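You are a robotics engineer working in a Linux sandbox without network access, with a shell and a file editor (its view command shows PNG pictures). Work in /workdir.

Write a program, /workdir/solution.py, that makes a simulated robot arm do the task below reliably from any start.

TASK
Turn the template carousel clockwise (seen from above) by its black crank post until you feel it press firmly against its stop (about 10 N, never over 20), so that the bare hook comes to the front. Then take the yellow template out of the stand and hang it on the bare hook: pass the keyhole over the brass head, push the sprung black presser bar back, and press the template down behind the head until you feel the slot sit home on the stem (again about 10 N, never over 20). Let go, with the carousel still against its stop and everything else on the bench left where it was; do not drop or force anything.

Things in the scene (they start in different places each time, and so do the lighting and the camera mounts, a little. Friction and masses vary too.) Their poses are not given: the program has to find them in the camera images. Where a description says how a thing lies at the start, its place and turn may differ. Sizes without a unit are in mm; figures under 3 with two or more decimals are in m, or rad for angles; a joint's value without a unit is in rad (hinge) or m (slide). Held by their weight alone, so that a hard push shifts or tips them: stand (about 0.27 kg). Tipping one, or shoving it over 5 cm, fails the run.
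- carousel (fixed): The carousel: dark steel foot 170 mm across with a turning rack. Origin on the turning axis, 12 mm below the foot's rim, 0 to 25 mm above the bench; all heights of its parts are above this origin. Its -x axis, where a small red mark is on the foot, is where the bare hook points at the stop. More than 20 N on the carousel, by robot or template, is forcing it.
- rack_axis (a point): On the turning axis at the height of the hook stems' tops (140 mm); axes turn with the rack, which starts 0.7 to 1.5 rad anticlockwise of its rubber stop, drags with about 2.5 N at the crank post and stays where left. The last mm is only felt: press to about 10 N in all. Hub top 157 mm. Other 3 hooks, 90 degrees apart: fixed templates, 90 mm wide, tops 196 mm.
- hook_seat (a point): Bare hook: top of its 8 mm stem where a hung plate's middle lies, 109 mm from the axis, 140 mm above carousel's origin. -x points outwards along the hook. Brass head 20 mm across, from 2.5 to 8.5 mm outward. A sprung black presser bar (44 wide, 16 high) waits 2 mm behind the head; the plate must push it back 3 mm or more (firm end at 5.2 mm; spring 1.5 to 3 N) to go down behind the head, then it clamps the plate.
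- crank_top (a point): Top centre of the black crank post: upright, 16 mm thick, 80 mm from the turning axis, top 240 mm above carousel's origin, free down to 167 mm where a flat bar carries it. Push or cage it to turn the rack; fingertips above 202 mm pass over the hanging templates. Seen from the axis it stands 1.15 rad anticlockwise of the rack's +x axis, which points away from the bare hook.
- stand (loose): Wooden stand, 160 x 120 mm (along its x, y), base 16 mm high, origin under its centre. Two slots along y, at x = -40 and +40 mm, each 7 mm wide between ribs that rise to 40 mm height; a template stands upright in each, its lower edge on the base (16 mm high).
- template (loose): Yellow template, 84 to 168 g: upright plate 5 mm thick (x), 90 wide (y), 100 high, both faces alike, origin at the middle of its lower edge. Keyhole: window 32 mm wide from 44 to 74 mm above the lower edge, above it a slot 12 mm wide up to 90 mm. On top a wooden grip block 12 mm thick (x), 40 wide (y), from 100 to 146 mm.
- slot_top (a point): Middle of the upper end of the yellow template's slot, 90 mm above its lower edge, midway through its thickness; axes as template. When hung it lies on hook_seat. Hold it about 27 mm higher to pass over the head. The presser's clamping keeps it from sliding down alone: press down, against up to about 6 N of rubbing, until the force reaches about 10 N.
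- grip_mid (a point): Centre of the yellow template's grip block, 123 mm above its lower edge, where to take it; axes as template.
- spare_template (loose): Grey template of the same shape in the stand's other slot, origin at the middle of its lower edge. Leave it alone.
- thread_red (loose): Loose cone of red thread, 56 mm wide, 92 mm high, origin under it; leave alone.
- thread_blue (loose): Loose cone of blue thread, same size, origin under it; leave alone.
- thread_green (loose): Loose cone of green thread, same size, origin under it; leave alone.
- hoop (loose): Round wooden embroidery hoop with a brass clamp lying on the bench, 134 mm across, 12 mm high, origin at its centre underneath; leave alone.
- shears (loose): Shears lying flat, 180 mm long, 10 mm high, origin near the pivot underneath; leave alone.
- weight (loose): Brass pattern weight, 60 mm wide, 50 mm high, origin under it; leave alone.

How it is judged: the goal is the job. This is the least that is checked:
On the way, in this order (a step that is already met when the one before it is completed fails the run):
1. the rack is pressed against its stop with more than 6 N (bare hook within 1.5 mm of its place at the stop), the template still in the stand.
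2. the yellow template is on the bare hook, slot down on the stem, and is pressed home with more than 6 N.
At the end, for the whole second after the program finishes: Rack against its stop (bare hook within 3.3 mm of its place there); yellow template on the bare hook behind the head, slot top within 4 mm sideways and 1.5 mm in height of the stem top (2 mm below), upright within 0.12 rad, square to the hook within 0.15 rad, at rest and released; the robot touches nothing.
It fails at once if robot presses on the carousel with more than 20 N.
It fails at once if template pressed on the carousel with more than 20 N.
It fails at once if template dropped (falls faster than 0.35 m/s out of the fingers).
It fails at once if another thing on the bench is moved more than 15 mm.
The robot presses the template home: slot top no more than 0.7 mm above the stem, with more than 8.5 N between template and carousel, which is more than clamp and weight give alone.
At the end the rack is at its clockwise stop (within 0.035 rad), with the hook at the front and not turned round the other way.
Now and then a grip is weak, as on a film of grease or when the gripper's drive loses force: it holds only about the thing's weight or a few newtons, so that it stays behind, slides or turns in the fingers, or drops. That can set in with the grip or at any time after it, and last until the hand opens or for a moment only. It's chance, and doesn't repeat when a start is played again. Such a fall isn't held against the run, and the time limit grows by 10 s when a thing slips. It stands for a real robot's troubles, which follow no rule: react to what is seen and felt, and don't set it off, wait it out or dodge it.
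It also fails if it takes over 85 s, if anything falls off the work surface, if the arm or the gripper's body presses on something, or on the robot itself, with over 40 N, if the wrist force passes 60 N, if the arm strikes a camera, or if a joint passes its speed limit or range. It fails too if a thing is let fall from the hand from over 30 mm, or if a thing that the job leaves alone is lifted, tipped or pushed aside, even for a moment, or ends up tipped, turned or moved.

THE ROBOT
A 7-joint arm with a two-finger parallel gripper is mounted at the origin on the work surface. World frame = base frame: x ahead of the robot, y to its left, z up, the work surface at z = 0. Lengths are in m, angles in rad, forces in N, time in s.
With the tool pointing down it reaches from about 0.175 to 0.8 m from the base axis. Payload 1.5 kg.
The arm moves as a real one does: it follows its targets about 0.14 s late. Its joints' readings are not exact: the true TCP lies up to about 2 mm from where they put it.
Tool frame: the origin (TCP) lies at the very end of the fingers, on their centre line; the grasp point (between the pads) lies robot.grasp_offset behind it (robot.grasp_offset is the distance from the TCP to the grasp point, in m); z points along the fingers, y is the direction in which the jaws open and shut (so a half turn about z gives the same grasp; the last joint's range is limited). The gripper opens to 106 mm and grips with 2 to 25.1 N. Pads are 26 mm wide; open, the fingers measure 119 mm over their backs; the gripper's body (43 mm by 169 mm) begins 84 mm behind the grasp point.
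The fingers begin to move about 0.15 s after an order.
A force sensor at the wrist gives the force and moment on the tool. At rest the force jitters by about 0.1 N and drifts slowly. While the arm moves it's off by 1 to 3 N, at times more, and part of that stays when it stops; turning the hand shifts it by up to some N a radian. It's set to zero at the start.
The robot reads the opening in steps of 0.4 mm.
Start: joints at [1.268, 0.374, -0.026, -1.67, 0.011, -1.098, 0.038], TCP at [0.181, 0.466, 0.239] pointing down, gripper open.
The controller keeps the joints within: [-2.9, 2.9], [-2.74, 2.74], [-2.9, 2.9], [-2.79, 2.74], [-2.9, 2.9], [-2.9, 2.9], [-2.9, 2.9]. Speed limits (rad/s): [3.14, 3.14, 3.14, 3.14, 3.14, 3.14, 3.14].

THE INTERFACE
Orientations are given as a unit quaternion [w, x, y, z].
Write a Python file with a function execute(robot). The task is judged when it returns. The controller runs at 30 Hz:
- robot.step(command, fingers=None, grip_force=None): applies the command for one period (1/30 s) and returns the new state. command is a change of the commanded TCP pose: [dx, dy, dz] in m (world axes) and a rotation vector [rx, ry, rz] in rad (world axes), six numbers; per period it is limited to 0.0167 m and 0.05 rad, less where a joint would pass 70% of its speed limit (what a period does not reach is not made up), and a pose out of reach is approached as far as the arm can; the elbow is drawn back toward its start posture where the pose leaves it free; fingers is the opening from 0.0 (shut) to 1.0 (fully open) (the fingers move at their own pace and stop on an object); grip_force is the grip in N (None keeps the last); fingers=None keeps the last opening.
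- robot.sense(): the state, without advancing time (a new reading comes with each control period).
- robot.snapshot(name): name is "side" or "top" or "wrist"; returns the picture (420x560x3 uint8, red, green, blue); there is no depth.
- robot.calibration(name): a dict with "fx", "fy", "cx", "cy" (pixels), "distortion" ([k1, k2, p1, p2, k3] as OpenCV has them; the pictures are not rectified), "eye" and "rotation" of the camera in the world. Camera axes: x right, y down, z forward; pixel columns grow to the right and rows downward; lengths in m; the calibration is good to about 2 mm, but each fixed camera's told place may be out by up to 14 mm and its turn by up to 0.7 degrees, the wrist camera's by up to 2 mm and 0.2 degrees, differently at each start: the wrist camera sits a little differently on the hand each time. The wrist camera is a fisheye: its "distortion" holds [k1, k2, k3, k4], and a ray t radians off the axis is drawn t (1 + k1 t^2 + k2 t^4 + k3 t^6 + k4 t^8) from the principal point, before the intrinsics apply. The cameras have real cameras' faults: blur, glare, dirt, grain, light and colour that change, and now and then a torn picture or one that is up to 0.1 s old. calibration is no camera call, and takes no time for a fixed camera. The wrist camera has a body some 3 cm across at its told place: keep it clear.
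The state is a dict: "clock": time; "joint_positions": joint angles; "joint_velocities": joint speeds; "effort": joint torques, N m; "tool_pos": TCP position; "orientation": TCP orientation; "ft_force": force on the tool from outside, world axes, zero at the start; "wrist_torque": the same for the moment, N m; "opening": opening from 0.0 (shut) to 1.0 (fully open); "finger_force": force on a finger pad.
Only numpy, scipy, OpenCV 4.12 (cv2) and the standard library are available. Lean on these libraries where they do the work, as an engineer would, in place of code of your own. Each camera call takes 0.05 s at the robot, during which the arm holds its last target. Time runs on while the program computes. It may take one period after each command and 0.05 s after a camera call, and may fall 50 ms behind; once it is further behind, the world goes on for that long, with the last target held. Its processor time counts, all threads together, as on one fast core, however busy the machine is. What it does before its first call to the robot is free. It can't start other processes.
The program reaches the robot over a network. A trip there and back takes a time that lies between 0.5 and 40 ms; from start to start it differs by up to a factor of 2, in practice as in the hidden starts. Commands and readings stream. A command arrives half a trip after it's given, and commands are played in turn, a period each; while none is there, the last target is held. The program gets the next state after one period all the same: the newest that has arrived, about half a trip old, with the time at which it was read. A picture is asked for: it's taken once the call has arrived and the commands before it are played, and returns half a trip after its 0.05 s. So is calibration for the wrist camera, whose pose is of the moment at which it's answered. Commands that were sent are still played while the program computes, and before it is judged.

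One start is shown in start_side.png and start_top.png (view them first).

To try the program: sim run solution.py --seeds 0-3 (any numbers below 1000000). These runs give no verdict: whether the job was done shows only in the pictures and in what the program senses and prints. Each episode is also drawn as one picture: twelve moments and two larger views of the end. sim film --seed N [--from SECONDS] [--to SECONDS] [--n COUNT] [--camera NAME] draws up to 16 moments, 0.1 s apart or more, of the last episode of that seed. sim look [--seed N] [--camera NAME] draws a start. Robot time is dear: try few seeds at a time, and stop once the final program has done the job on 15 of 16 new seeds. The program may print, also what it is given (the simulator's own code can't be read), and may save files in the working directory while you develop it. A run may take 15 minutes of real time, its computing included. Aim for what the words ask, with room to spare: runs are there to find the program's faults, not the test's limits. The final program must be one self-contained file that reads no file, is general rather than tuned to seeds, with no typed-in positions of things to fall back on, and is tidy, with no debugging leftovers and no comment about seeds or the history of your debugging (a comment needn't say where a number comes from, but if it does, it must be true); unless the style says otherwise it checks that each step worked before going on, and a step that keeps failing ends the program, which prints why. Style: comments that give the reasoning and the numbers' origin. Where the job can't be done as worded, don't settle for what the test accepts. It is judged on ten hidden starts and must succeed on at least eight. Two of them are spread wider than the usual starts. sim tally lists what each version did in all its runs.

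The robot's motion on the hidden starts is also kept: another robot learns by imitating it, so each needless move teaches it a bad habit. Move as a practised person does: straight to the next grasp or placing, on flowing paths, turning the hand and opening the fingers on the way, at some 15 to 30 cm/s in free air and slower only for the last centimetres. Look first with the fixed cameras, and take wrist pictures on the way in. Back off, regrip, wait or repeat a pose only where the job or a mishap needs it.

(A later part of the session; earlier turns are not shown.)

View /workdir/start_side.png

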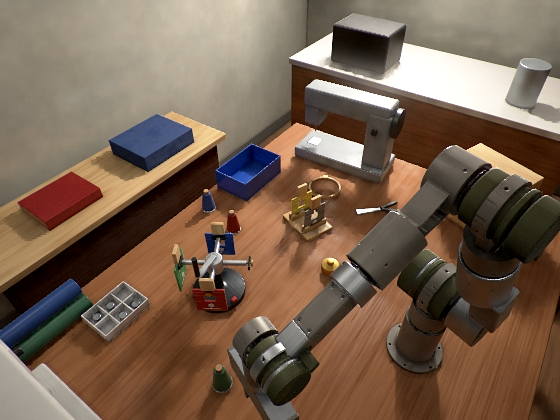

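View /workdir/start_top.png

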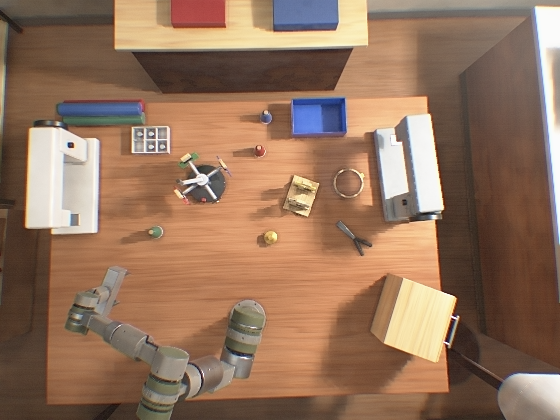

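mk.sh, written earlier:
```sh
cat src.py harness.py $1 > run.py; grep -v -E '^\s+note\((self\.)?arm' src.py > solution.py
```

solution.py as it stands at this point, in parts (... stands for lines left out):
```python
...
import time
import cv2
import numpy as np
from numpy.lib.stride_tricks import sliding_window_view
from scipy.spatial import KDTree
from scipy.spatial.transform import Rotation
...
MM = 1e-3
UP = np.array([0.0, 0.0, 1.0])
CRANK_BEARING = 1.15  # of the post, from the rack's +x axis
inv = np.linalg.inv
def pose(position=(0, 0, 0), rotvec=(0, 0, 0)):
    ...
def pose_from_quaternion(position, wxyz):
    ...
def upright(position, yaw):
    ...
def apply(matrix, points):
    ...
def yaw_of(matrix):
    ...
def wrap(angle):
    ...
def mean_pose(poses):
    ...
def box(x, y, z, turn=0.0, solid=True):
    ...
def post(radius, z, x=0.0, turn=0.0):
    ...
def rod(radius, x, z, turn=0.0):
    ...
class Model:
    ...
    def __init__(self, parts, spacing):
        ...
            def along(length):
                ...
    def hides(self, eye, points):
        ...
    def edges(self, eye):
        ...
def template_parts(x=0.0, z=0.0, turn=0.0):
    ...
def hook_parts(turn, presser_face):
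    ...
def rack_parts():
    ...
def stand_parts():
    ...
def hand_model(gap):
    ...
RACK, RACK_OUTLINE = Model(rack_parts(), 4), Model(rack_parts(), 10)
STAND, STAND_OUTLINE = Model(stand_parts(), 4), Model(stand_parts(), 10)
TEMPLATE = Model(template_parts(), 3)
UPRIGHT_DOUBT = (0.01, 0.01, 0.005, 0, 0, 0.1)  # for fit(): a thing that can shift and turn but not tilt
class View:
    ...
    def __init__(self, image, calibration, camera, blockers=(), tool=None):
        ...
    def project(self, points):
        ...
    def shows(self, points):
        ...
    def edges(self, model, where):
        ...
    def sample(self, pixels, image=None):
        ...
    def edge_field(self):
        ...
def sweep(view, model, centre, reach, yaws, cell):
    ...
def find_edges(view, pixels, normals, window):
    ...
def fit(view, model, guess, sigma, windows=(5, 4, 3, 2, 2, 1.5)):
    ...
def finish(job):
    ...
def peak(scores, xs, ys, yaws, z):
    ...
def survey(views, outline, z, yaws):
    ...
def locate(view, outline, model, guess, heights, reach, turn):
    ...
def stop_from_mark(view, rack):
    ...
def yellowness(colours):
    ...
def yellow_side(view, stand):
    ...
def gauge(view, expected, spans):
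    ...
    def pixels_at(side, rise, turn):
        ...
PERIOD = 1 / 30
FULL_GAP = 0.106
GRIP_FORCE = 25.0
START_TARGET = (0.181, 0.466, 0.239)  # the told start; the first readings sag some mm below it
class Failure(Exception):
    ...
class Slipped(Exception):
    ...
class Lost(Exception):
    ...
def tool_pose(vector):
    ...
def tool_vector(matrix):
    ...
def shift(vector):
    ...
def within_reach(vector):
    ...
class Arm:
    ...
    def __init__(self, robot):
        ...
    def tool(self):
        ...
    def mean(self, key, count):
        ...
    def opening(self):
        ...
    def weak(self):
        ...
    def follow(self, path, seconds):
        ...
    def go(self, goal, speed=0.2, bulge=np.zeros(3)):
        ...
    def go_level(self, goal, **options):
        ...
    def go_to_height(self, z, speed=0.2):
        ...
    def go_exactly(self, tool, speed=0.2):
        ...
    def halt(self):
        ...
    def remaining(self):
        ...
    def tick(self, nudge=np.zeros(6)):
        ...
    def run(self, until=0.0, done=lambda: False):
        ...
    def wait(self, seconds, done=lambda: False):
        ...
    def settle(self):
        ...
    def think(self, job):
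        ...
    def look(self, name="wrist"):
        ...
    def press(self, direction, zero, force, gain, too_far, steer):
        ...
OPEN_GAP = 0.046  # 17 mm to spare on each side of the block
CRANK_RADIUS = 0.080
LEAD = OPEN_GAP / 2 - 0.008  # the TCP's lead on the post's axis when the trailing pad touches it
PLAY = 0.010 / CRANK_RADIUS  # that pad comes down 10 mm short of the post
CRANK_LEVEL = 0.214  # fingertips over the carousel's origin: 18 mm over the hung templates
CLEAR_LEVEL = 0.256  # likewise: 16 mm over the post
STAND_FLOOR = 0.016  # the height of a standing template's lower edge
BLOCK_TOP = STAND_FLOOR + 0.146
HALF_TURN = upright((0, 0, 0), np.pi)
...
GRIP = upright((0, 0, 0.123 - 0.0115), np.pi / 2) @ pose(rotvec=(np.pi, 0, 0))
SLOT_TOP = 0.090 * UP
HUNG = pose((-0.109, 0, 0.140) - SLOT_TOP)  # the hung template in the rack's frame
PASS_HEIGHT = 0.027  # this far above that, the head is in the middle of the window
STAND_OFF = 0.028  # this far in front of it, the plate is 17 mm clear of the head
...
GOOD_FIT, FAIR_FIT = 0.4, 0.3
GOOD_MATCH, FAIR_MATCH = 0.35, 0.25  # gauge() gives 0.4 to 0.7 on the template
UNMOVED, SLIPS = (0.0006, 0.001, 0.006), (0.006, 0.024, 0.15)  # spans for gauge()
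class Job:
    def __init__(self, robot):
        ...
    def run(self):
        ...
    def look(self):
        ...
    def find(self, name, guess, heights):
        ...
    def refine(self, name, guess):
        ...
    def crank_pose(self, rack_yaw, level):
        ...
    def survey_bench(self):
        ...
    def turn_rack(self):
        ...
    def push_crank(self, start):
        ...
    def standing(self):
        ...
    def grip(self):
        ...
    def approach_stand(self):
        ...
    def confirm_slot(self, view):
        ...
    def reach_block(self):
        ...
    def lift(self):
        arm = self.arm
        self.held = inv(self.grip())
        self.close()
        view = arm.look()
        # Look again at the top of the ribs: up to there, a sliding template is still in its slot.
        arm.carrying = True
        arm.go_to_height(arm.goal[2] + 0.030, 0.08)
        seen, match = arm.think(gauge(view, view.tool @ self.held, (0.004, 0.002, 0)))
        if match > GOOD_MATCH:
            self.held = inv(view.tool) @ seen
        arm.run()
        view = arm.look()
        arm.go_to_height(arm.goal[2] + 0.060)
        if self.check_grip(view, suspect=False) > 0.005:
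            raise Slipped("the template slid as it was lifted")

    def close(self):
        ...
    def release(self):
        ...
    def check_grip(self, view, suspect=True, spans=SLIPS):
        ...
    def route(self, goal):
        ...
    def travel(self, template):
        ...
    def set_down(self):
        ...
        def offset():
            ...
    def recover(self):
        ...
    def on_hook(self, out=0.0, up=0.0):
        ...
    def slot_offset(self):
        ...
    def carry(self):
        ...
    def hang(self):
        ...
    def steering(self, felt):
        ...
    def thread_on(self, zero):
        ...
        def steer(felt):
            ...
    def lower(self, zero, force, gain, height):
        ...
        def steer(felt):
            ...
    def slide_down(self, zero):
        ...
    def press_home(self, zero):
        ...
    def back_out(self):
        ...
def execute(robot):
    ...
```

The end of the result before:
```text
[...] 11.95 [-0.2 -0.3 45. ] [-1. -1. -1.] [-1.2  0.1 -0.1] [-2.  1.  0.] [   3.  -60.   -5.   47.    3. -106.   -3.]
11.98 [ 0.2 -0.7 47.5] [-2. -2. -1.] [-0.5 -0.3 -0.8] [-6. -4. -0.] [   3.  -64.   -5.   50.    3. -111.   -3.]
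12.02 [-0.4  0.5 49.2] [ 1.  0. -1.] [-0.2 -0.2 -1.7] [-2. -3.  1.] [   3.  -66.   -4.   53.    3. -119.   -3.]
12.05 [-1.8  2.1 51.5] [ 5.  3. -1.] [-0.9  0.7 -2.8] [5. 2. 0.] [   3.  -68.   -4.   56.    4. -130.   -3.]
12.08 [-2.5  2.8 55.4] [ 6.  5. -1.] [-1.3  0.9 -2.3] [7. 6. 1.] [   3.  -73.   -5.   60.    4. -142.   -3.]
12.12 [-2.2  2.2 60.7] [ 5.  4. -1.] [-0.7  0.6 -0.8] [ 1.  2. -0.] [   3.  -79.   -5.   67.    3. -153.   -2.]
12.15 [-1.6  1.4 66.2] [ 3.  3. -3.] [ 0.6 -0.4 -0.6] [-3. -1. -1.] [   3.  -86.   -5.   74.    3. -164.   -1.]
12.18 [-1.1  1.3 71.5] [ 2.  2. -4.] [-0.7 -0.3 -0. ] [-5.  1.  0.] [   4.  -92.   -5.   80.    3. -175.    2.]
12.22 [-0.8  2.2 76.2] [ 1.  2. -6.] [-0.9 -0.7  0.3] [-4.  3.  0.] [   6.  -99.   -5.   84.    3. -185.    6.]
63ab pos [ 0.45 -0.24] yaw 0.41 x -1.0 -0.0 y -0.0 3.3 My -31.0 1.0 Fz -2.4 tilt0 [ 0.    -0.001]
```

```bash
cd /workdir && cp solution.py v9.py && cp src.py src_v9.py && cat > exp1.py <<'E'

def execute(robot):
    import pickle
    arm=Arm(robot); arm.gap=0.012; out=[]
    b=1.45; radial=np.array([np.cos(b),np.sin(b),0])
    def trial(r,T,H,ff,pre=0):
        base=np.r_[r*radial[:2],0.127,b+np.pi/2,0,0]
        arm.go(base+shift(0.04*UP)); arm.run(0.05); arm.go(base-shift(pre*UP),0.1); arm.run(0.05)
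        if pre: arm.go(base)
        arm.wait(0.45); arm.look(); k=len(arm.states)-1
        arm.follow(lambda u:shift(u*H*UP),T)
        # swing about the wrist, outwards
        sw=np.r_[0.314*radial,0,0,0]; 
        v=tool_vector(pose(rotvec=np.cross(radial,UP)*0.01)@tool_pose(base)); sw[3:]=(v-base)[3:]/0.01
        prev=0
        for i in range(int(T*30)+4):
            a=ff[i] if i<len(ff) else 0
            arm.tick(sw*(a-prev)); prev=a
        arm.tick(-sw*prev)
        P=[pose_from_quaternion(s['tool_pos'],s['orientation'])@inv(GRIP) for s in arm.states[k:]]
        d=np.array([p[:3,3]-P[0][:3,3] for p in P])
        e=d@radial; z=d[:,2]
        print(r,T,H,pre,'ff',np.round(np.array(ff)*1e3,0).astype(int).tolist(),'\n  e',np.round(e[z<.026]*1e3,1).tolist(),'\n  z',np.round(z[z<.026]*1e3).astype(int).tolist())
        return e
    for r in (0.55,):
        for T in (0.42,0.6,0.9): trial(r,T,0.03,[])
        trial(r,0.6,0.03,[],0.003)
    for r in (0.45,0.66): trial(r,0.6,0.03,[])
    ff=np.zeros(18)
    for _ in range(4):
        e=trial(0.55,0.6,0.03,ff)
        ff=ff-0.7*e[4:22]/0.425
    for r in (0.45,0.66): trial(r,0.6,0.03,ff)
E
cat solution.py exp1.py > e.py; sim run e.py --seeds 100
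```

```text
seed 100: ran (30.83 s)
  peaks (forces smoothed over 0.04 s; joint_speed as a share of its limit): {'wrist_N': 0.73, 'joint_speed': 0.33}
  printed:
    0.55 0.42 0.03 0 ff [] 
      e [0.0, 0.1, 0.1, 0.2, 0.2, 0.2, -0.0, -0.6, -1.0, -0.9, -0.4, 0.1, 0.5, 0.8, 1.0, 1.2] 
      z [0, 0, 0, 0, 0, 0, 1, 2, 4, 6, 9, 13, 17, 20, 23, 26]
    0.55 0.6 0.03 0 ff [] 
      e [0.0, 0.2, 0.3, 0.3, 0.4, 0.5, 0.5, 0.2, -0.2, -0.4, -0.3, 0.1, 0.4, 0.6, 0.7, 0.8, 0.9, 1.0, 1.0] 
      z [0, 0, 0, 0, 0, 0, 1, 1, 2, 3, 5, 7, 10, 12, 15, 17, 20, 22, 24]
    0.55 0.9 0.03 0 ff [] 
      e [0.0, -0.1, -0.2, -0.2, -0.3, -0.3, -0.3, -0.3, -0.3, -0.5, -0.7, -0.6, -0.3, -0.0, 0.1, 0.2, 0.2, 0.3, 0.3, 0.4, 0.4, 0.5, 0.5, 0.5, 0.5, 0.5] 
      z [0, 0, 0, 0, 0, 0, 0, 0, 0, 1, 2, 3, 4, 6, 7, 9, 11, 12, 14, 16, 17, 19, 21, 22, 24, 25]
    0.55 0.6 0.03 0.003 ff [] 
      e [0.0, 0.2, 0.3, 0.4, 0.4, 0.2, 0.1, 0.0, 0.0, 0.2, 0.3, 0.5, 0.6, 0.7, 0.8, 0.9, 1.0, 1.1, 1.1] 
      z [0, 0, 0, 0, 0, 1, 1, 2, 3, 5, 7, 9, 11, 13, 16, 18, 21, 23, 25]
    0.45 0.6 0.03 0 ff [] 
      e [0.0, -0.1, -0.1, -0.1, -0.2, -0.2, -0.7, -1.8, -2.6, -2.5, -1.9, -1.3, -1.0, -0.8, -0.6, -0.5, -0.3, -0.2, -0.0, 0.1] 
      z [0, 0, 0, 0, 0, 0, 0, 0, 1, 3, 5, 7, 9, 12, 15, 17, 19, 22, 24, 26]
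    0.66 0.6 0.03 0 ff [] 
      e [0.0, -0.1, -0.1, -0.1, -0.0, -0.0, -0.3, -1.0, -1.8, -2.1, -1.9, -1.4, -1.0, -0.6, -0.4, -0.2, -0.1, 0.0, 0.1] 
      z [0, 0, 0, 0, 0, 0, 0, 0, 1, 3, 5, 7, 10, 12, 15, 17, 20, 22, 24]
    0.55 0.6 0.03 0 ff [0, 0, 0, 0, 0, 0, 0, 0, 0, 0, 0, 0, 0, 0, 0, 0, 0, 0] 
      e [0.0, 0.0, -0.0, -0.1, -0.1, -0.1, -0.4, -1.3, -2.6, -3.1, -2.6, -1.8, -1.3, -1.0, -0.8, -0.7, -0.5, -0.4, -0.2, -0.1] 
      z [0, 0, 0, 0, 0, 0, 0, 0, 1, 2, 4, 6, 9, 12, 14, 17, 19, 22, 24, 26]
    0.55 0.6 0.03 0 ff [0, 0, 1, 2, 4, 5, 4, 3, 2, 2, 1, 1, 1, 1, 0, 0, 0, 0] 
      e [0.0, -0.0, -0.1, -0.1, -0.2, -0.1, -0.3, -0.9, -1.8, -1.8, -1.1, -0.3, 0.0, 0.1, 0.1, 0.1, 0.1, 0.1, 0.1, 0.1] 
      z [0, 0, 0, 0, 0, 0, 0, 0, 1, 2, 4, 6, 9, 12, 14, 17, 19, 22, 24, 26]
    0.55 0.6 0.03 0 ff [0, 0, 1, 4, 7, 8, 6, 4, 2, 1, 1, 1, 1, 0, 0, 0, 0, 0] 
      e [0.0, -0.0, -0.0, -0.1, -0.1, -0.1, -0.2, -0.6, -1.2, -1.0, -0.2, 0.3, 0.4, 0.3, 0.2, 0.1, 0.1, 0.1, 0.1, 0.0] 
      z [0, 0, 0, 0, 0, 0, 0, 0, 1, 2, 4, 6, 9, 12, 14, 17, 19, 22, 24, 26]
    0.55 0.6 0.03 0 ff [1, 1, 1, 5, 9, 10, 6, 3, 1, 1, 1, 1, 0, 0, 0, 0, 0, 0] 
      e [0.0, -0.0, -0.0, -0.1, -0.1, -0.1, -0.2, -0.4, -0.7, -0.5, 0.2, 0.5, 0.5, 0.3, 0.1, 0.0, -0.0, -0.0, -0.0, -0.0] 
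      z [0, 0, 0, 0, 0, 0, 0, 0, 1, 2, 4, 6, 9, 12, 14, 17, 19, 22, 24, 26]
    0.45 0.6 0.03 0 ff [1, 1, 2, 5, 10, 11, 6, 2, 1, 0, 1, 1, 0, 0, 0, 0, 0, 0] 
      e [0.0, -0.0, -0.1, -0.1, -0.1, -0.1, -0.3, -0.7, -0.8, 0.1, 0.9, 1.0, 0.5, 0.1, -0.0, 0.0, 0.1, 0.1, 0.1, 0.1] 
      z [0, 0, 0, 0, 0, 0, 0, 0, 1, 3, 5, 7, 9, 12, 14, 17, 19, 22, 24, 26]
    0.66 0.6 0.03 0 ff [1, 1, 2, 5, 10, 11, 6, 2, 1, 0, 1, 1, 0, 0, 0, 0, 0, 0] 
      e [0.0, -0.1, -0.1, -0.1, -0.1, -0.1, -0.1, -0.0, 0.3, 0.7, 1.1, 1.0, 0.7, 0.5, 0.5, 0.4, 0.4, 0.4, 0.4] 
      z [0, 0, 0, 0, 0, 0, 0, 0, 1, 3, 5, 7, 10, 12, 15, 18, 20, 22, 24]
seed 100 drawn, picture: /workdir/pics/film_52_100.png
1 run
```

```bash
cd /workdir && cat > exp2.py <<'E'

def execute(robot):
    arm=Arm(robot); arm.gap=0.012
    b=1.45; radial=np.array([np.cos(b),np.sin(b),0])
    def trial(r,T,pre,Tp,wait=0.45):
        base=np.r_[r*radial[:2],0.127,b+2.0,0,0]
        arm.go(base+shift(0.04*UP)); arm.run(0.05); arm.go(base-shift(pre*UP),0.1); arm.run(0.05)
        k0=len(arm.states)-1
        if pre: arm.follow(lambda u:shift(u*pre*UP),Tp)
        arm.wait(wait-0.05); k=len(arm.states)-1; arm.wait(0.05); arm.look()
        arm.follow(lambda u:shift(u*0.03*UP),T); arm.run(); arm.wait(0.1)
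        P=[pose_from_quaternion(s['tool_pos'],s['orientation'])@inv(GRIP) for s in arm.states[k0:]]
        d=np.array([p[:3,3]-(tool_pose(base)@inv(GRIP))[:3,3] for p in P])
        e=d@radial; z=d[:,2]; m=z<.024; j=k-k0
        print(r,T,pre,Tp,'range',np.round([(e[j:][m[j:]]-e[j]).min()*1e3,(e[j:][m[j:]]-e[j]).max()*1e3],1),'\n  e',np.round(e[:j]*1e3,1).tolist(),np.round(e[j:][m[j:]]*1e3,1).tolist(),'\n  z',np.round(z[:j]*1e3,1).tolist(),np.round(z[j:][m[j:]]*1e3).astype(int).tolist())
    trial(0.66,0.42,0,0)
    for r in (0.45,0.58):
        trial(r,0.42,0,0)
        trial(r,0.6,0.003,0.25)
        trial(r,0.6,0.002,0.15)
        trial(r,0.6,0.004,0.6)
        trial(r,0.6,0.006,0.8)
        trial(r,0.9,0,0)
E
cat solution.py exp2.py > e.py; sim run e.py --seeds 100
```

```text
seed 100: ran (30.76 s)
  peaks (forces smoothed over 0.04 s; joint_speed as a share of its limit): {'wrist_N': 0.81, 'joint_speed': 0.34}
  printed:
    0.66 0.42 0 0 range [-0.6  1.5] 
      e [0.1, -0.2, -0.4, -0.6, -0.7, -0.7, -0.6, -0.5, -0.7, -1.0, -1.0, -0.8] [-0.6, -0.4, -0.2, -0.1, -0.1, -0.0, -0.0, 0.0, 0.1, -0.1, -0.6, -1.1, -1.1, -0.7, -0.1, 0.4, 0.7, 0.9] 
      z [13.3, 9.7, 6.4, 3.8, 1.8, 0.5, -0.2, -0.4, -0.6, -0.7, -0.8, -0.8] [-1, -1, 0, 0, 0, 0, 0, 0, 0, 0, 1, 3, 5, 8, 12, 16, 19, 23]
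    0.45 0.42 0 0 range [-0.9  1.1] 
      e [0.6, 0.3, 0.0, -0.2, -0.5, -0.5, -0.4, -0.0, 0.2, 0.2, -0.1, -0.3] [-0.4, -0.7, -1.0, -0.5, -0.3, -0.2, -0.1, -0.0, -0.1, -0.5, -1.0, -1.2, -1.0, -0.5, -0.1, 0.2, 0.4, 0.7] 
      z [13.9, 10.2, 7.0, 4.2, 2.2, 0.9, 0.2, -0.0, -0.1, -0.2, -0.3, -0.4] [0, -1, -1, -1, -1, -1, -1, 0, 0, 0, 1, 3, 6, 9, 13, 16, 19, 22]
    0.45 0.6 0.003 0.25 range [0.  1.5] 
      e [0.5, 0.3, 0.1, -0.2, -0.5, -0.7, -0.6, -0.2, 0.1, -0.1, -0.4, -0.8] [-1.0, -0.9, -0.7, -0.3, -0.2, -0.1, -0.1, -0.1, -0.3, -0.5, -0.6, -0.5, -0.4, -0.3, -0.1, -0.0, 0.1, 0.2, 0.3, 0.4, 0.5, 0.5] 
      z [12.0, 8.1, 4.7, 1.8, -0.4, -1.8, -2.3, -2.3, -2.0, -1.9, -2.0, -1.9] [-2, -1, -1, -1, -1, -1, -1, -1, 0, 0, 1, 2, 4, 5, 8, 10, 12, 15, 17, 20, 22, 24]
    0.45 0.6 0.002 0.15 range [-0.9  0.5] 
      e [0.5, 0.2, -0.1, -0.4, -0.7, -0.8, -0.7, -0.2, 0.3, 0.2, -0.3, -0.4] [-0.0, 0.1, -0.2, -0.2, -0.3, -0.5, -0.5, -0.4, -0.4, -0.6, -0.9, -0.9, -0.8, -0.5, -0.3, -0.2, -0.0, 0.1, 0.2, 0.3, 0.4, 0.4] 
      z [12.6, 8.8, 5.4, 2.5, 0.4, -0.8, -1.1, -0.9, -0.6, -0.7, -0.9, -0.9] [-1, -1, -1, -1, -1, -1, -1, -1, -1, 0, 0, 2, 3, 5, 7, 10, 12, 15, 17, 19, 22, 24]
    0.45 0.6 0.004 0.6 range [-1.2  0.3] 
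      e [0.5, 0.4, 0.1, -0.2, -0.5, -0.6, -0.4, -0.1, 0.3, 0.5, 0.4, 0.2] [0.2, 0.0, -0.2, -0.9, -1.0, -0.8, -0.6, -0.5, -0.6, -0.7, -0.8, -0.7, -0.5, -0.4, -0.3, -0.2, -0.0, 0.1, 0.2, 0.3, 0.4, 0.4] 
      z [11.4, 7.6, 4.0, 1.0, -1.3, -2.7, -3.4, -3.6, -3.6, -3.5, -3.5, -3.5] [-4, -3, -3, -2, -2, -2, -2, -1, -1, 0, 1, 2, 4, 5, 8, 10, 12, 15, 17, 19, 22, 24]
    0.45 0.6 0.006 0.8 range [-1.2  0.2] 
      e [0.3, 0.1, -0.1, -0.3, -0.5, -0.6, -0.4, -0.1, 0.3, 0.5, 0.4, 0.3] [0.2, 0.1, -0.1, -0.8, -1.0, -0.8, -0.6, -0.5, -0.7, -0.8, -0.8, -0.7, -0.6, -0.4, -0.2, -0.1, 0.1, 0.2, 0.3, 0.3, 0.4, 0.5] 
      z [8.6, 4.8, 1.5, -1.4, -3.5, -4.9, -5.5, -5.7, -5.6, -5.5, -5.6, -5.6] [-6, -5, -5, -4, -4, -4, -3, -3, -3, -2, -1, 1, 3, 5, 7, 10, 12, 15, 17, 19, 22, 24]
    0.45 0.9 0 0 range [-2.6  0. ] 
      e [0.4, 0.2, -0.1, -0.4, -0.6, -0.6, -0.4, -0.1, 0.3, 0.5, 0.5, 0.6] [0.5, 0.5, 0.5, 0.5, 0.4, 0.4, 0.3, 0.3, 0.4, 0.3, -0.1, -0.8, -1.7, -2.1, -1.8, -1.3, -1.0, -0.8, -0.6, -0.5, -0.3, -0.2, -0.1, -0.1, -0.0, 0.0, 0.1, 0.1] 
      z [14.0, 10.4, 7.1, 4.4, 2.3, 1.0, 0.3, 0.1, -0.0, -0.0, -0.0, -0.1] [0, 0, 0, 0, 0, 0, 0, 0, 0, 0, 0, 0, 0, 1, 2, 4, 5, 7, 8, 10, 12, 13, 15, 17, 18, 20, 22, 23]
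    0.58 0.42 0 0 range [-2.9  0.1] 
      e [0.1, -0.2, -0.4, -0.5, -0.7, -0.8, -0.6, -0.2, 0.2, 0.5, 0.6, 0.5] [0.3, 0.3, 0.3, 0.2, 0.1, 0.1, 0.1, 0.2, 0.1, -0.7, -2.0, -2.6, -2.2, -1.4, -0.8, -0.3, 0.1, 0.4] 
      z [13.7, 10.0, 6.8, 4.1, 2.1, 0.7, 0.1, -0.0, 0.0, 0.1, -0.0, -0.2] [0, 0, 0, -1, -1, -1, -1, -1, -1, 0, 1, 3, 5, 9, 12, 16, 19, 23]
    0.58 0.6 0.003 0.25 range [-1.2  0.5] 
      e [0.2, -0.0, -0.2, -0.5, -0.7, -0.8, -0.7, -0.3, 0.1, 0.3, -0.0, -0.2] [-0.0, 0.1, 0.0, -0.1, -0.1, -0.1, -0.1, -0.2, -0.4, -0.8, -1.2, -1.2, -1.0, -0.7, -0.4, -0.2, -0.1, 0.1, 0.2, 0.3, 0.4, 0.5] 
      z [11.9, 7.9, 4.4, 1.4, -0.8, -2.1, -2.6, -2.5, -2.1, -1.9, -2.0, -1.9] [-2, -1, -1, -1, -1, -1, -1, -1, -1, 0, 0, 2, 3, 5, 7, 10, 12, 15, 17, 20, 22, 24]
    0.58 0.6 0.002 0.15 range [-1.9  0.4] 
      e [0.3, 0.1, -0.1, -0.4, -0.7, -0.9, -0.8, -0.3, 0.4, 0.5, -0.0, -0.3] [0.0, 0.4, 0.3, 0.3, 0.3, 0.3, 0.3, 0.3, 0.3, 0.2, -0.4, -1.3, -1.9, -1.7, -1.3, -0.8, -0.5, -0.2, -0.1, 0.1, 0.2, 0.3] 
      z [12.5, 8.6, 5.2, 2.3, 0.2, -1.1, -1.4, -1.1, -0.6, -0.6, -1.0, -1.3] [-1, -1, -1, -1, -1, 0, 0, 0, 0, 0, 1, 2, 3, 5, 7, 9, 12, 15, 17, 19, 22, 24]
    0.58 0.6 0.004 0.6 range [-1.1  0.4] 
      e [0.3, 0.0, -0.2, -0.5, -0.7, -0.8, -0.6, -0.2, 0.2, 0.5, 0.4, 0.1] [0.1, 0.1, 0.0, -0.4, -0.6, -0.6, -0.7, -0.8, -0.9, -1.0, -0.9, -0.8, -0.6, -0.5, -0.3, -0.2, -0.0, 0.1, 0.2, 0.3, 0.4, 0.5] 
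      z [11.1, 7.1, 3.6, 0.6, -1.7, -3.2, -3.8, -3.9, -3.7, -3.5, -3.6, -3.8] [-4, -4, -3, -2, -2, -2, -2, -2, -1, -1, 0, 2, 3, 5, 8, 10, 12, 15, 17, 20, 22, 24]
    0.58 0.6 0.006 0.8 range [-1.1  0.3] 
      e [0.2, -0.0, -0.3, -0.5, -0.7, -0.7, -0.5, -0.2, 0.3, 0.5, 0.4, 0.1] [0.1, 0.1, -0.0, -0.6, -0.7, -0.8, -0.8, -0.8, -0.8, -1.0, -0.9, -0.8, -0.6, -0.4, -0.3, -0.1, 0.0, 0.2, 0.3, 0.4, 0.4, 0.5] 
      z [8.2, 4.4, 1.0, -1.8, -3.9, -5.2, -5.8, -5.9, -5.7, -5.5, -5.6, -5.8] [-6, -6, -5, -4, -4, -4, -3, -3, -3, -2, -1, 1, 2, 5, 7, 10, 12, 15, 17, 20, 22, 24]
    0.58 0.9 0 0 range [-2.5  0. ] 
      e [0.3, 0.1, -0.1, -0.4, -0.6, -0.6, -0.5, -0.1, 0.3, 0.6, 0.6, 0.6] [0.5, 0.4, 0.4, 0.4, 0.4, 0.3, 0.4, 0.3, 0.3, 0.3, 0.1, -0.5, -1.4, -2.0, -2.0, -1.6, -1.1, -0.8, -0.6, -0.5, -0.4, -0.3, -0.2, -0.1, -0.0, 0.1, 0.1, 0.1] 
      z [13.8, 10.1, 6.9, 4.2, 2.1, 0.7, 0.1, -0.1, -0.0, 0.1, 0.1, -0.1] [0, 0, 0, 0, 0, 0, 0, 0, 0, 0, 0, 0, 0, 1, 2, 3, 5, 7, 8, 10, 12, 13, 15, 17, 19, 20, 22, 23]
seed 100 drawn, picture: /workdir/pics/film_53_100.png
1 run
```

```bash
cd /workdir && python3 - <<'E'
s=open('src.py').read()
a='''        self.held = inv(self.grip())
        self.close()
'''
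b='''        self.held = inv(self.grip())
        # Setting off briskly, shoulder and elbow stick while the wrist turns, which swings the
        # plate's lower edge 3 to 4 mm towards the base and drags the stand (the slot has 1 mm of
        # play). Creeping up as the fingers close frees those joints with a swing of about 1 mm.
        arm.go_to_height(arm.goal[2] + 0.004, 0.0067)
        self.close()
'''
assert a in s; s=s.replace(a,b)
a="arm.go_to_height(arm.goal[2] + 0.030, 0.08)"; assert a in s
s=s.replace(a,"arm.go_to_height(arm.goal[2] + 0.026, 0.045)")
open('src.py','w').write(s)
E
sh mk.sh; sim run run.py --seeds 100-102 | grep -E 'seed|peaks|LOG|pressed|stopped|grip'; sim tally | tail -1
cat > t18.py <<'E'
import sys,glob,os,t16,t17
T=[f[4:8] for f in sorted(glob.glob('d/r_*.pkl'),key=os.path.getmtime)[-int(sys.argv[1]):]]
for t in T: t16.measure(t)
for t in T: t17.trace(t)
if len(sys.argv)>2:
    for t in T: t17.trace(t,1)
E
sed -i 's/k-8:k+24/k-8:k+28/' t17.py; python3 t18.py 3 1 | cut -c1-110
```

```text
seed 100: ran (22.23 s, 0.28 s of it while the program computed)
  peaks (forces smoothed over 0.04 s; joint_speed as a share of its limit): {'wrist_N': 11.2, 'joint_speed': 0.46}
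    rack pressed against its stop with 10.0 N
    12.24 grip [-0.1, -0.0, 0.0] yaw -0.000 tilt 0.000 0.654 [-0.1, 0.2, -0.5] yaw -0.000 tilt 0.003 0.655
    14.90 grip [-0.0, -0.0, 0.0] yaw -0.000 tilt 0.000 0.598 [-0.0, -0.6, -1.0] yaw -0.000 tilt 0.000 0.603
    template pressed home with 11.5 N; seen -0.1 mm from the seat
    LOG 7d0f weak [] [] 0
seed 101: ran (22.67 s, 0.24 s of it while the program computed)
  peaks (forces smoothed over 0.04 s; joint_speed as a share of its limit): {'wrist_N': 11.13, 'joint_speed': 0.37}
    rack pressed against its stop with 9.8 N
    12.48 grip [0.1, -0.0, 0.0] yaw -0.000 tilt 0.000 0.646 [0.1, -0.0, 0.0] yaw -0.000 tilt 0.000 0.646
    15.47 grip [-0.1, -0.0, 0.0] yaw -0.000 tilt 0.000 0.48 [-0.1, -0.6, -2.0] yaw -0.000 tilt 0.003 0.494
    template pressed home with 11.3 N; seen -1.4 mm from the seat
    LOG 7cf2 weak [] [] 0
seed 102: ran (23.3 s, 0.23 s of it while the program computed)
  peaks (forces smoothed over 0.04 s; joint_speed as a share of its limit): {'wrist_N': 10.43, 'joint_speed': 0.41}
    rack pressed against its stop with 9.6 N
    12.67 grip [-0.0, -0.0, -0.0] yaw -0.000 tilt 0.000 0.58 [-0.0, -0.0, -1.0] yaw -0.000 tilt 0.003 0.583
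    16.25 grip [0.1, -0.2, -0.5] yaw -0.000 tilt 0.000 0.563 [0.1, -0.2, -1.5] yaw -0.000 tilt 0.003 0.571
    template pressed home with 10.5 N; seen -0.5 mm from the seat
    LOG 0907 weak [] [] 0
seed 100 drawn, picture: /workdir/pics/film_56_100.png
seed 101 drawn, picture: /workdir/pics/film_56_101.png
seed 102 drawn, picture: /workdir/pics/film_56_102.png
The program as it stands hasn't run.
7d0f [base -0.7 -0.8 +0.004 top -0.4 s0.64] [base +0.0 +0.0 +0.000 top -0.9 s0.58] [base -0.4 -0.7 -0.000 top 
7cf2 [base -0.4 +0.8 -0.003 top +1.4 s0.51] [base -0.0 +0.0 -0.000 top +1.2 s0.61] [base -0.3 -1.1 -0.004 top 
0907 [base +0.0 -1.0 -0.007 top +0.1 s0.60] [base -0.0 +0.0 +0.000 top +0.4 s0.48] [base -0.5 -0.2 -0.008 top 
7d0f pos [ 0.48 -0.29] yaw 0.23 x -0.7 0.2 y -0.3 1.1 My -10.0 1.0 Fz -1.8 tilt0 [-0.  0.]
7cf2 pos [ 0.4  -0.33] yaw -0.13 x -1.1 0.0 y -0.2 0.9 My -23.0 1.0 Fz -2.1 tilt0 [0.    0.001]
0907 pos [ 0.46 -0.29] yaw 0.06 x -1.3 0.0 y -0.5 0.8 My -14.0 2.0 Fz -1.8 tilt0 [-0.     0.001]
11.12 [-0.6  0.6  2. ] [2. 2. 1.] [-0.   0.4 -0.4] [ 0. -0. -0.] [-0. -2. -0.  2.  0. -7. -1.]
11.15 [-0.7  0.6  0.6] [2. 2. 1.] [ 0.1  0.6 -0.5] [1. 0. 0.] [-0. -1. -0.  1.  0. -4. -1.]
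11.18 [-0.5  0.5 -0. ] [1. 1. 1.] [-0.   0.4 -0.6] [ 1.  1. -1.] [ 0.  0. -0.  0.  0. -2. -1.]
11.22 [-0.2  0.2 -0.1] [1. 1. 1.] [ 0.1  0.5 -0.2] [ 0. -0. -1.] [ 0.  0. -0.  0.  0. -1. -1.]
11.25 [ 0.  -0.1  0.1] [-0. -0.  1.] [0. 0. 0.] [0. 0. 0.] [ 0. -0. -0.  0.  0. -0. -1.]
11.28 [ 0.2 -0.3  0.3] [-1. -0.  1.] [ 0.3  0.2 -0.1] [-2.  0. -1.] [ 0. -0. -0.  0.  0.  0. -1.]
11.32 [ 0.2 -0.2  0.2] [-0. -0.  0.] [-0.1  0.3 -0. ] [-0.  1.  0.] [ 0. -0. -0.  0.  0.  0. -1.]
11.35 [-0.  0. -0.] [0. 0. 0.] [-0.1  0.4 -0.3] [0. 1. 0.] [ 0.  0. -0.  0.  0. -0. -0.]
11.38 [-0.  0.  0.] [0. 0. 0.] [-0.2  0.  -0.9] [-3. -1. -2.] [0. 0. 0. 0. 0. 0. 0.]
11.42 [0.  0.1 0.2] [ 0. -0.  0.] [ 0.  -0.  -0.8] [-1.  0.  0.] [-0. -0.  0. -0. -0. -0. -0.]
11.55 [-0.1  0.6  1.5] [0. 0. 1.] [ 0.4  0.5 -0.9] [-0. -0. -0.] [-0. -3.  1.  0. -1. -3.  0.]
11.58 [-0.2  0.5  1.7] [0. 0. 1.] [ 0.3  0.4 -1. ] [ 0.  0. -0.] [-1. -3.  2.  0. -1. -4.  0.]
11.62 [-0.3  0.5  1.8] [0. 0. 1.] [ 0.   0.4 -0.9] [-1.  0.  0.] [-1. -3.  2.  0. -1. -4.  0.]
11.65 [-0.5  0.6  1.9] [1. 1. 1.] [-0.1  0.6 -1.7] [-2. -2.  0.] [-1. -4.  2.  0. -1. -4.  0.]
11.68 [-0.5  0.8  2.2] [1. 1. 1.] [ 0.3  0.2 -1.7] [-3. -9.  0.] [-1. -4.  2.  0. -1. -5.  0.]
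11.72 [-0.5  1.   2.7] [1. 1. 1.] [ 0.6  0.  -1.8] [  0. -10.   1.] [-1. -5.  3.  0. -1. -7.  0.]
11.75 [-0.5  1.1  3.6] [2. 1. 1.] [ 0.8  0.6 -1.3] [ 0. -8.  1.] [-1. -6.  3.  1. -1. -9.  0.]
11.78 [-0.5  1.1  5. ] [2. 1. 1.] [ 0.   0.6 -1.5] [ 1. -6.  0.] [ -2.  -8.   3.   3.  -2. -12.   1.]
11.82 [-0.5  0.8  6.7] [1. 1. 1.] [-0.   0.6 -1.2] [ 1. -4.  1.] [ -2. -10.   3.   4.  -2. -16.   1.]
11.85 [-0.5  0.5  8.6] [1. 1. 1.] [-0.4  0.6 -1.6] [-1. -4.  0.] [ -2. -12.   3.   6.  -2. -20.   1.]
11.88 [-0.4  0.2 10.7] [0. 1. 1.] [-0.4  0.2 -1.8] [-2. -3.  0.] [ -2. -15.   4.   8.  -3. -24.   1.]
11.92 [-0.4  0.1 12.9] [0. 0. 1.] [ 0.4  0.1 -1.3] [-1. -2.  1.] [ -3. -18.   4.  10.  -3. -28.   1.]
11.95 [-0.4 -0.  15.2] [-0.  0.  1.] [ 0.2  0.4 -0.5] [-1.  0. -0.] [ -3. -21.   4.  12.  -3. -33.   2.]
11.98 [-0.3 -0.1 17.5] [-0.  0.  1.] [ 0.3  0.9 -1.2] [-0.  1.  0.] [ -3. -24.   4.  14.  -3. -38.   2.]
12.02 [-0.2 -0.2 19.7] [-1. -0.  1.] [ 0.2  0.8 -1.4] [-0.  0.  0.] [ -3. -27.   5.  17.  -3. -43.   2.]
12.05 [-0.1 -0.3 21.8] [-1. -0.  1.] [ 0.2  0.5 -1.2] [-0.  0. -1.] [ -4. -29.   5.  19.  -4. -47.   2.]
12.08 [ 0.  -0.3 23.8] [-1. -1.  1.] [-0.8  0.3 -1.1] [0. 1. 0.] [ -4. -32.   5.  21.  -4. -51.   2.]
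12.21 [ 0.2 -0.5 28.5] [-1. -1.  1.] [-0.2  0.2 -0.6] [-1.  0. -0.] [ -4. -38.   6.  25.  -4. -61.   3.]
12.24 [ 0.2 -0.4 28.9] [-1. -1.  1.] [-0.2  0.2 -0.7] [-2.  0. -1.] [ -4. -38.   6.  26.  -4. -62.   3.]
12.28 [ 0.1 -0.3 29. ] [-1. -1.  1.] [-0.   0.2 -0.9] [-1.  1.  1.] [ -4. -38.   6.  26.  -4. -63.   3.]
12.31 [-0.1 -0.  29.1] [-0. -0.  1.] [-0.2  0.2 -1. ] [-0.  0. -0.] [ -5. -38.   7.  26.  -4. -64.   3.]
12.34 [-0.4  0.3 29.3] [1. 1. 1.] [-0.2  0.4 -1.9] [-1. -0. -1.] [ -5. -39.   7.  26.  -4. -66.   3.]
12.38 [-0.7  0.7 30.1] [2. 1. 1.] [-0.2  0.4 -1.8] [ 0.  1. -0.] [ -5. -40.   7.  27.  -5. -69.   3.]
12.41 [-0.9  0.9 31.7] [2. 2. 1.] [ 0.1  0.3 -1.4] [ 1.  1. -1.] [ -5. -41.   8.  29.  -5. -73.   3.]
12.44 [-0.9  0.9 34.2] [2. 2. 1.] [ 0.3  1.3 -1.9] [ 0.  1. -0.] [ -5. -44.   8.  32.  -5. -79.   3.]
12.48 [-0.9  0.8 37.6] [2. 2. 1.] [-0.3  1.3 -2.2] [ 1.  1. -0.] [ -6. -48.   8.  35.  -5. -87.   3.]
7d0f pos [ 0.48 -0.29] yaw 0.23 x -0.7 0.2 y -0.3 1.1 My -10.0 1.0 Fz -1.8 tilt0 [-0.  0.]
11.39 [-1.1  0.4  1.5] [1. 3. 0.] [-0.2  0.   0.6] [-0.  0.  1.] [ 2. -1. -3.  2.  1. -7. -2.]
11.42 [-1.1  0.4  0.4] [1. 3. 0.] [-0.2  0.1 -0.2] [0. 1. 0.] [ 2.  0. -3.  1.  1. -4. -2.]
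11.46 [-0.9  0.3 -0.1] [1. 2. 0.] [-0.   0.   0.1] [1. 1. 1.] [ 2.  1. -2.  0.  1. -2. -2.]
11.49 [-0.5  0.1 -0.1] [0. 1. 0.] [ 0.1 -0.   0.1] [ 0. -0.  1.] [ 1.  1. -2.  0.  1. -1. -2.]
11.52 [-0.2 -0.   0. ] [-0.  0.  0.] [0. 0. 0.] [0. 0. 0.] [ 1.  0. -2.  0.  1. -0. -1.]
11.56 [ 0.  -0.1  0. ] [-0. -0.  0.] [ 0.1 -0.3  0.1] [-1. -1.  0.] [ 1.  0. -1.  0.  1. -0. -1.]
11.59 [-0.1  0.  -0.1] [0. 0. 0.] [ 0.2 -0.2 -0.2] [-1. -0.  0.] [ 1.  1. -1.  0.  1. -0. -1.]
11.62 [-0.2  0.1 -0.2] [0. 0. 0.] [-0.3  0.  -0.4] [1. 1. 0.] [ 0.  0. -0.  0.  0. -0. -0.]
11.66 [ 0. -0.  0.] [-0.  0.  0.] [ 0.3 -0.6 -1.6] [-2. -2.  1.] [0. 0. 0. 0. 0. 0. 0.]
11.69 [-0.1  0.1  0.2] [0. 0. 0.] [ 0.1 -0.4 -1.4] [-1.  0.  0.] [-0. -0.  0.  0. -0. -1.  0.]
11.81 [-0.5  0.2  1.4] [0. 1. 0.] [ 0.1 -0.3 -1.1] [0. 0. 1.] [-1. -3.  2.  0. -2. -3.  1.]
11.84 [-0.5  0.1  1.7] [-0.  1.  0.] [-0.3 -0.1 -1.3] [-1. -0.  1.] [-1. -3.  2.  0. -2. -4.  1.]
11.88 [-0.6  0.1  1.9] [-0.  1.  0.] [ 0.  -0.2 -1.6] [-1. -1.  2.] [-1. -4.  2.  0. -2. -4.  2.]
11.91 [-0.8  0.2  2. ] [0. 1. 0.] [-0.   0.  -1.7] [-1. -0.  1.] [-2. -4.  2. -0. -3. -5.  2.]
11.94 [-0.9  0.4  2.3] [ 0.  1. -0.] [-0.  -0.1 -1.8] [ -1. -10.  -0.] [-2. -5.  3. -0. -3. -6.  2.]
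11.98 [-0.9  0.6  2.9] [ 1.  1. -0.] [ 0.6 -0.1 -2. ] [ -3. -16.  -2.] [-2. -6.  3.  0. -3. -7.  3.]
12.01 [-1.   0.8  3.8] [ 1.  1. -0.] [ 0.5  0.1 -2. ] [ -0. -23.  -3.] [ -2.  -7.   3.   1.  -3. -10.   3.]
12.04 [-1.   0.9  5.2] [ 1.  1. -0.] [ 1.2  0.1 -2.1] [ -0. -20.  -2.] [ -2.  -9.   4.   2.  -3. -13.   4.]
12.08 [-0.9  0.8  6.9] [1. 1. 0.] [ 0.8 -0.3 -1.6] [ -0. -17.  -1.] [ -2. -12.   4.   4.  -4. -17.   4.]
12.11 [-0.9  0.7  8.9] [1. 1. 0.] [ 0.7  0.4 -1.8] [ -1. -15.  -1.] [ -3. -15.   4.   5.  -5. -21.   4.]
12.14 [-0.9  0.4 11. ] [0. 1. 0.] [ 0.3  0.3 -1.6] [ -1. -13.  -1.] [ -3. -18.   4.   7.  -6. -26.   5.]
12.18 [-0.9  0.2 13.3] [-0.  1.  0.] [ 0.6 -0.2 -1.2] [ -2. -10.  -1.] [ -3. -21.   5.  10.  -6. -31.   5.]
12.21 [-0.9  0.1 15.5] [-0.  1.  0.] [-0.2 -0.2 -1.7] [-1. -8. -1.] [ -3. -24.   5.  12.  -7. -36.   5.]
12.24 [-0.9  0.  17.8] [-0.  1.  0.] [ 0.4 -0.7 -1.6] [-1. -5. -1.] [ -3. -27.   5.  14.  -7. -42.   6.]
12.28 [-0.8 -0.  20. ] [-0.  1.  0.] [ 0.4 -0.2 -1.6] [-0. -4. -0.] [ -4. -30.   5.  16.  -8. -47.   6.]
12.31 [-0.8 -0.1 22.1] [-1.  1.  1.] [ 0.8 -0.3 -2.1] [-0. -1. -0.] [ -4. -33.   6.  18.  -9. -51.   6.]
12.34 [-0.8 -0.2 24. ] [-1.  1.  1.] [ 1.   0.2 -1.4] [0. 1. 0.] [ -4. -36.   6.  20.  -9. -56.   7.]
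12.45 [-0.4 -0.4 28.1] [-1. -0.  0.] [ 0.2  0.  -1.6] [-1. -0.  0.] [ -5. -42.   7.  24. -10. -65.   8.]
12.48 [-0.4 -0.3 28.6] [-1. -0.  0.] [ 0.  -0.2 -1.3] [-1. -0.  2.] [ -5. -42.   7.  25. -11. -66.   8.]
12.52 [-0.5 -0.2 28.8] [-1.  0.  0.] [ 0.5 -0.3 -1.8] [-2. -0.  2.] [ -5. -43.   7.  25. -11. -67.   8.]
12.55 [-0.7  0.  29. ] [-0.  1.  0.] [ 0.3  0.2 -2.3] [-2.  1.  1.] [ -5. -43.   8.  25. -11. -68.   9.]
12.58 [-1.1  0.3 29.4] [0. 2. 0.] [ 0.3 -0.3 -2.1] [-1.  1.  1.] [ -6. -43.   8.  25. -11. -70.   9.]
12.62 [-1.4  0.6 30.3] [1. 3. 0.] [ 0.4 -0.2 -2.4] [-0.  1. -0.] [ -6. -45.   9.  27. -11. -74.   9.]
12.65 [-1.6  0.7 32.2] [1. 3. 0.] [-0.2  0.5 -2.3] [-0.  1.  0.] [ -6. -47.   9.  29. -12. -79.  10.]
12.68 [-1.6  0.7 34.9] [2. 3. 0.] [ 0.3 -0.3 -2.3] [0. 1. 0.] [ -6. -51.   9.  32. -12. -86.  10.]
12.72 [-1.5  0.6 38.5] [1. 3. 0.] [-0.4  0.2 -2.1] [-1.  2.  0.] [ -6. -56.  10.  36. -13. -94.  11.]
7cf2 pos [ 0.4  -0.33] yaw -0.13 x -1.1 0.0 y -0.2 0.9 My -23.0 1.0 Fz -2.1 tilt0 [0.    0.001]
11.57 [-1.3 -0.1  1.7] [ 1.  2. -1.] [ 0.7  0.8 -1.2] [-0.  1. -0.] [-0. -2. -1.  2.  0. -6. -0.]
11.6 [-1.2 -0.   0.4] [ 1.  2. -1.] [ 0.6  0.4 -0.6] [1. 1. 0.] [-0. -0. -1.  1.  0. -3. -0.]
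11.63 [-0.9 -0.1 -0. ] [ 1.  2. -1.] [ 0.1  0.5 -0.4] [1. 1. 0.] [ 0.  0. -1.  0.  0. -2. -0.]
11.67 [-0.5 -0.3 -0. ] [-0.  1. -1.] [ 0.6  0.2 -0.1] [-0.  1. -0.] [ 0.  0. -1.  0. -0. -1. -0.]
11.7 [-0.2 -0.4  0.2] [-1.  0. -0.] [0. 0. 0.] [0. 0. 0.] [ 0. -0. -1.  0. -0. -0. -0.]
11.73 [ 0.  -0.5  0.2] [-1. -0. -0.] [0.4 0.3 0.3] [-0. -1.  1.] [ 0. -0. -1.  0. -0.  0. -0.]
11.77 [-0.1 -0.3  0.1] [-0. -0. -0.] [ 0.6 -0.   0.1] [-0.  0.  0.] [ 0.  0. -1.  0. -0.  0. -0.]
11.8 [-0.2 -0.1 -0.1] [-0.  0. -0.] [ 0.5  0.1 -0.5] [ 0.  2. -0.] [-0.  0. -0.  0. -0. -0. -0.]
11.83 [-0.  0.  0.] [ 0. -0.  0.] [ 0.6  0.4 -1.1] [-1.  0.  0.] [0. 0. 0. 0. 0. 0. 0.]
11.87 [-0.   0.2  0.2] [ 0.  0. -0.] [ 0.2  0.2 -1.2] [-0.  0.  1.] [ 0. -0.  0.  0.  0. -1.  0.]
11.98 [-0.3  0.6  1.4] [0. 0. 0.] [ 0.8  0.3 -1.6] [ 1. -0.  0.] [ 0. -3.  1.  0. -1. -3.  1.]
12.02 [-0.4  0.5  1.6] [0. 1. 0.] [ 0.8  0.3 -1.1] [0. 0. 1.] [-0. -3.  1.  0. -1. -4.  1.]
12.05 [-0.5  0.5  1.8] [0. 1. 0.] [ 0.3  0.2 -1.1] [ 1. -0.  0.] [-0. -3.  1.  0. -1. -4.  1.]
12.08 [-0.7  0.5  2. ] [ 0.  1. -0.] [ 0.2  0.2 -1.3] [-1. -5. -0.] [-1. -4.  1. -0. -1. -5.  1.]
12.12 [-0.8  0.6  2.2] [ 1.  1. -1.] [ 0.6 -0.1 -1.5] [ -0. -11.  -2.] [-1. -4.  1.  0. -1. -5.  2.]
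12.15 [-0.8  0.8  2.9] [ 1.  1. -1.] [ 0.9 -0.  -1.4] [ -0. -14.  -2.] [-1. -5.  2.  1. -1. -7.  2.]
12.18 [-0.8  0.8  4. ] [ 1.  1. -0.] [ 0.8 -0.2 -1.5] [  1. -13.  -1.] [ -1.  -7.   2.   2.  -1. -10.   2.]
12.22 [-0.8  0.7  5.4] [ 1.  1. -0.] [ 0.9 -0.1 -1.8] [  1. -10.  -1.] [ -1.  -9.   2.   3.  -1. -13.   2.]
12.25 [-0.8  0.5  7.2] [ 1.  1. -0.] [ 0.6  0.2 -1.7] [-0. -9. -1.] [ -1. -11.   2.   5.  -2. -17.   2.]
12.28 [-0.7  0.2  9.1] [ 0.  1. -0.] [ 0.5  0.3 -1.5] [ 0. -6. -0.] [ -2. -13.   2.   7.  -2. -21.   2.]
12.32 [-0.7 -0.  11.3] [-0.  1. -0.] [ 0.5  0.2 -1.6] [-0. -6. -1.] [ -2. -16.   2.   9.  -3. -25.   2.]
12.35 [-0.7 -0.2 13.5] [-0.  1. -0.] [ 0.6 -0.4 -1.3] [-1. -4.  0.] [ -2. -19.   2.  11.  -3. -30.   2.]
12.38 [-0.7 -0.3 15.8] [-0.  1. -1.] [ 0.7 -0.3 -1.2] [ 0. -1. -0.] [ -2. -22.   2.  13.  -3. -35.   2.]
12.42 [-0.7 -0.3 18. ] [-1.  0. -0.] [ 0.8 -0.1 -1.6] [-0.  0.  0.] [ -2. -25.   3.  15.  -3. -40.   2.]
12.45 [-0.6 -0.4 20.2] [-1.  0. -1.] [ 0.5  0.1 -1.4] [0. 1. 0.] [ -3. -28.   3.  17.  -4. -45.   3.]
12.48 [-0.5 -0.5 22.3] [-1. -0. -1.] [ 0.8 -0.1 -0.5] [-0.  1.  1.] [ -3. -31.   3.  19.  -4. -49.   3.]
12.52 [-0.4 -0.6 24.2] [-1. -0. -1.] [ 0.4 -0.2 -1.2] [ 0.  1. -0.] [ -3. -33.   3.  21.  -4. -53.   3.]
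12.63 [-0.1 -0.7 28.5] [-1. -1. -1.] [ 0.1  0.  -0.5] [0. 0. 0.] [ -3. -39.   4.  25.  -5. -63.   4.]
12.67 [-0.2 -0.6 28.9] [-1. -1. -1.] [ 0.4  0.3 -0.9] [-0.  0. -1.] [ -4. -39.   4.  26.  -5. -64.   4.]
12.7 [-0.3 -0.5 29. ] [-1. -0. -1.] [ 0.2  0.1 -1. ] [-0. -0.  1.] [ -4. -39.   4.  26.  -5. -65.   4.]
12.73 [-0.6 -0.2 29.1] [-0.  0. -1.] [ 0.5 -0.2 -1.4] [ 1. -0.  1.] [ -4. -40.   5.  26.  -5. -66.   4.]
12.77 [-0.9  0.1 29.5] [ 0.  1. -1.] [ 0.3 -0.3 -1.9] [ 0. -0.  1.] [ -4. -40.   5.  27.  -5. -68.   4.]
12.8 [-1.2  0.3 30.4] [ 1.  2. -1.] [ 0.4 -0.2 -1.9] [1. 1. 1.] [ -4. -41.   5.  28.  -5. -71.   4.]
12.83 [-1.4  0.5 32.2] [ 2.  3. -1.] [ 0.4 -0.4 -1.9] [0. 1. 0.] [ -4. -43.   5.  30.  -5. -76.   4.]
12.87 [-1.5  0.5 35. ] [ 2.  3. -1.] [ 0.3  0.4 -1.6] [1. 0. 0.] [ -4. -47.   6.  33.  -5. -83.   4.]
12.9 [-1.4  0.4 38.8] [ 1.  3. -1.] [ 1.3 -0.7 -0.9] [1. 0. 1.] [ -5. -51.   6.  37.  -6. -91.   5.]
0907 pos [ 0.46 -0.29] yaw 0.06 x -1.3 0.0 y -0.5 0.8 My -14.0 2.0 Fz -1.8 tilt0 [-0.     0.001]
```

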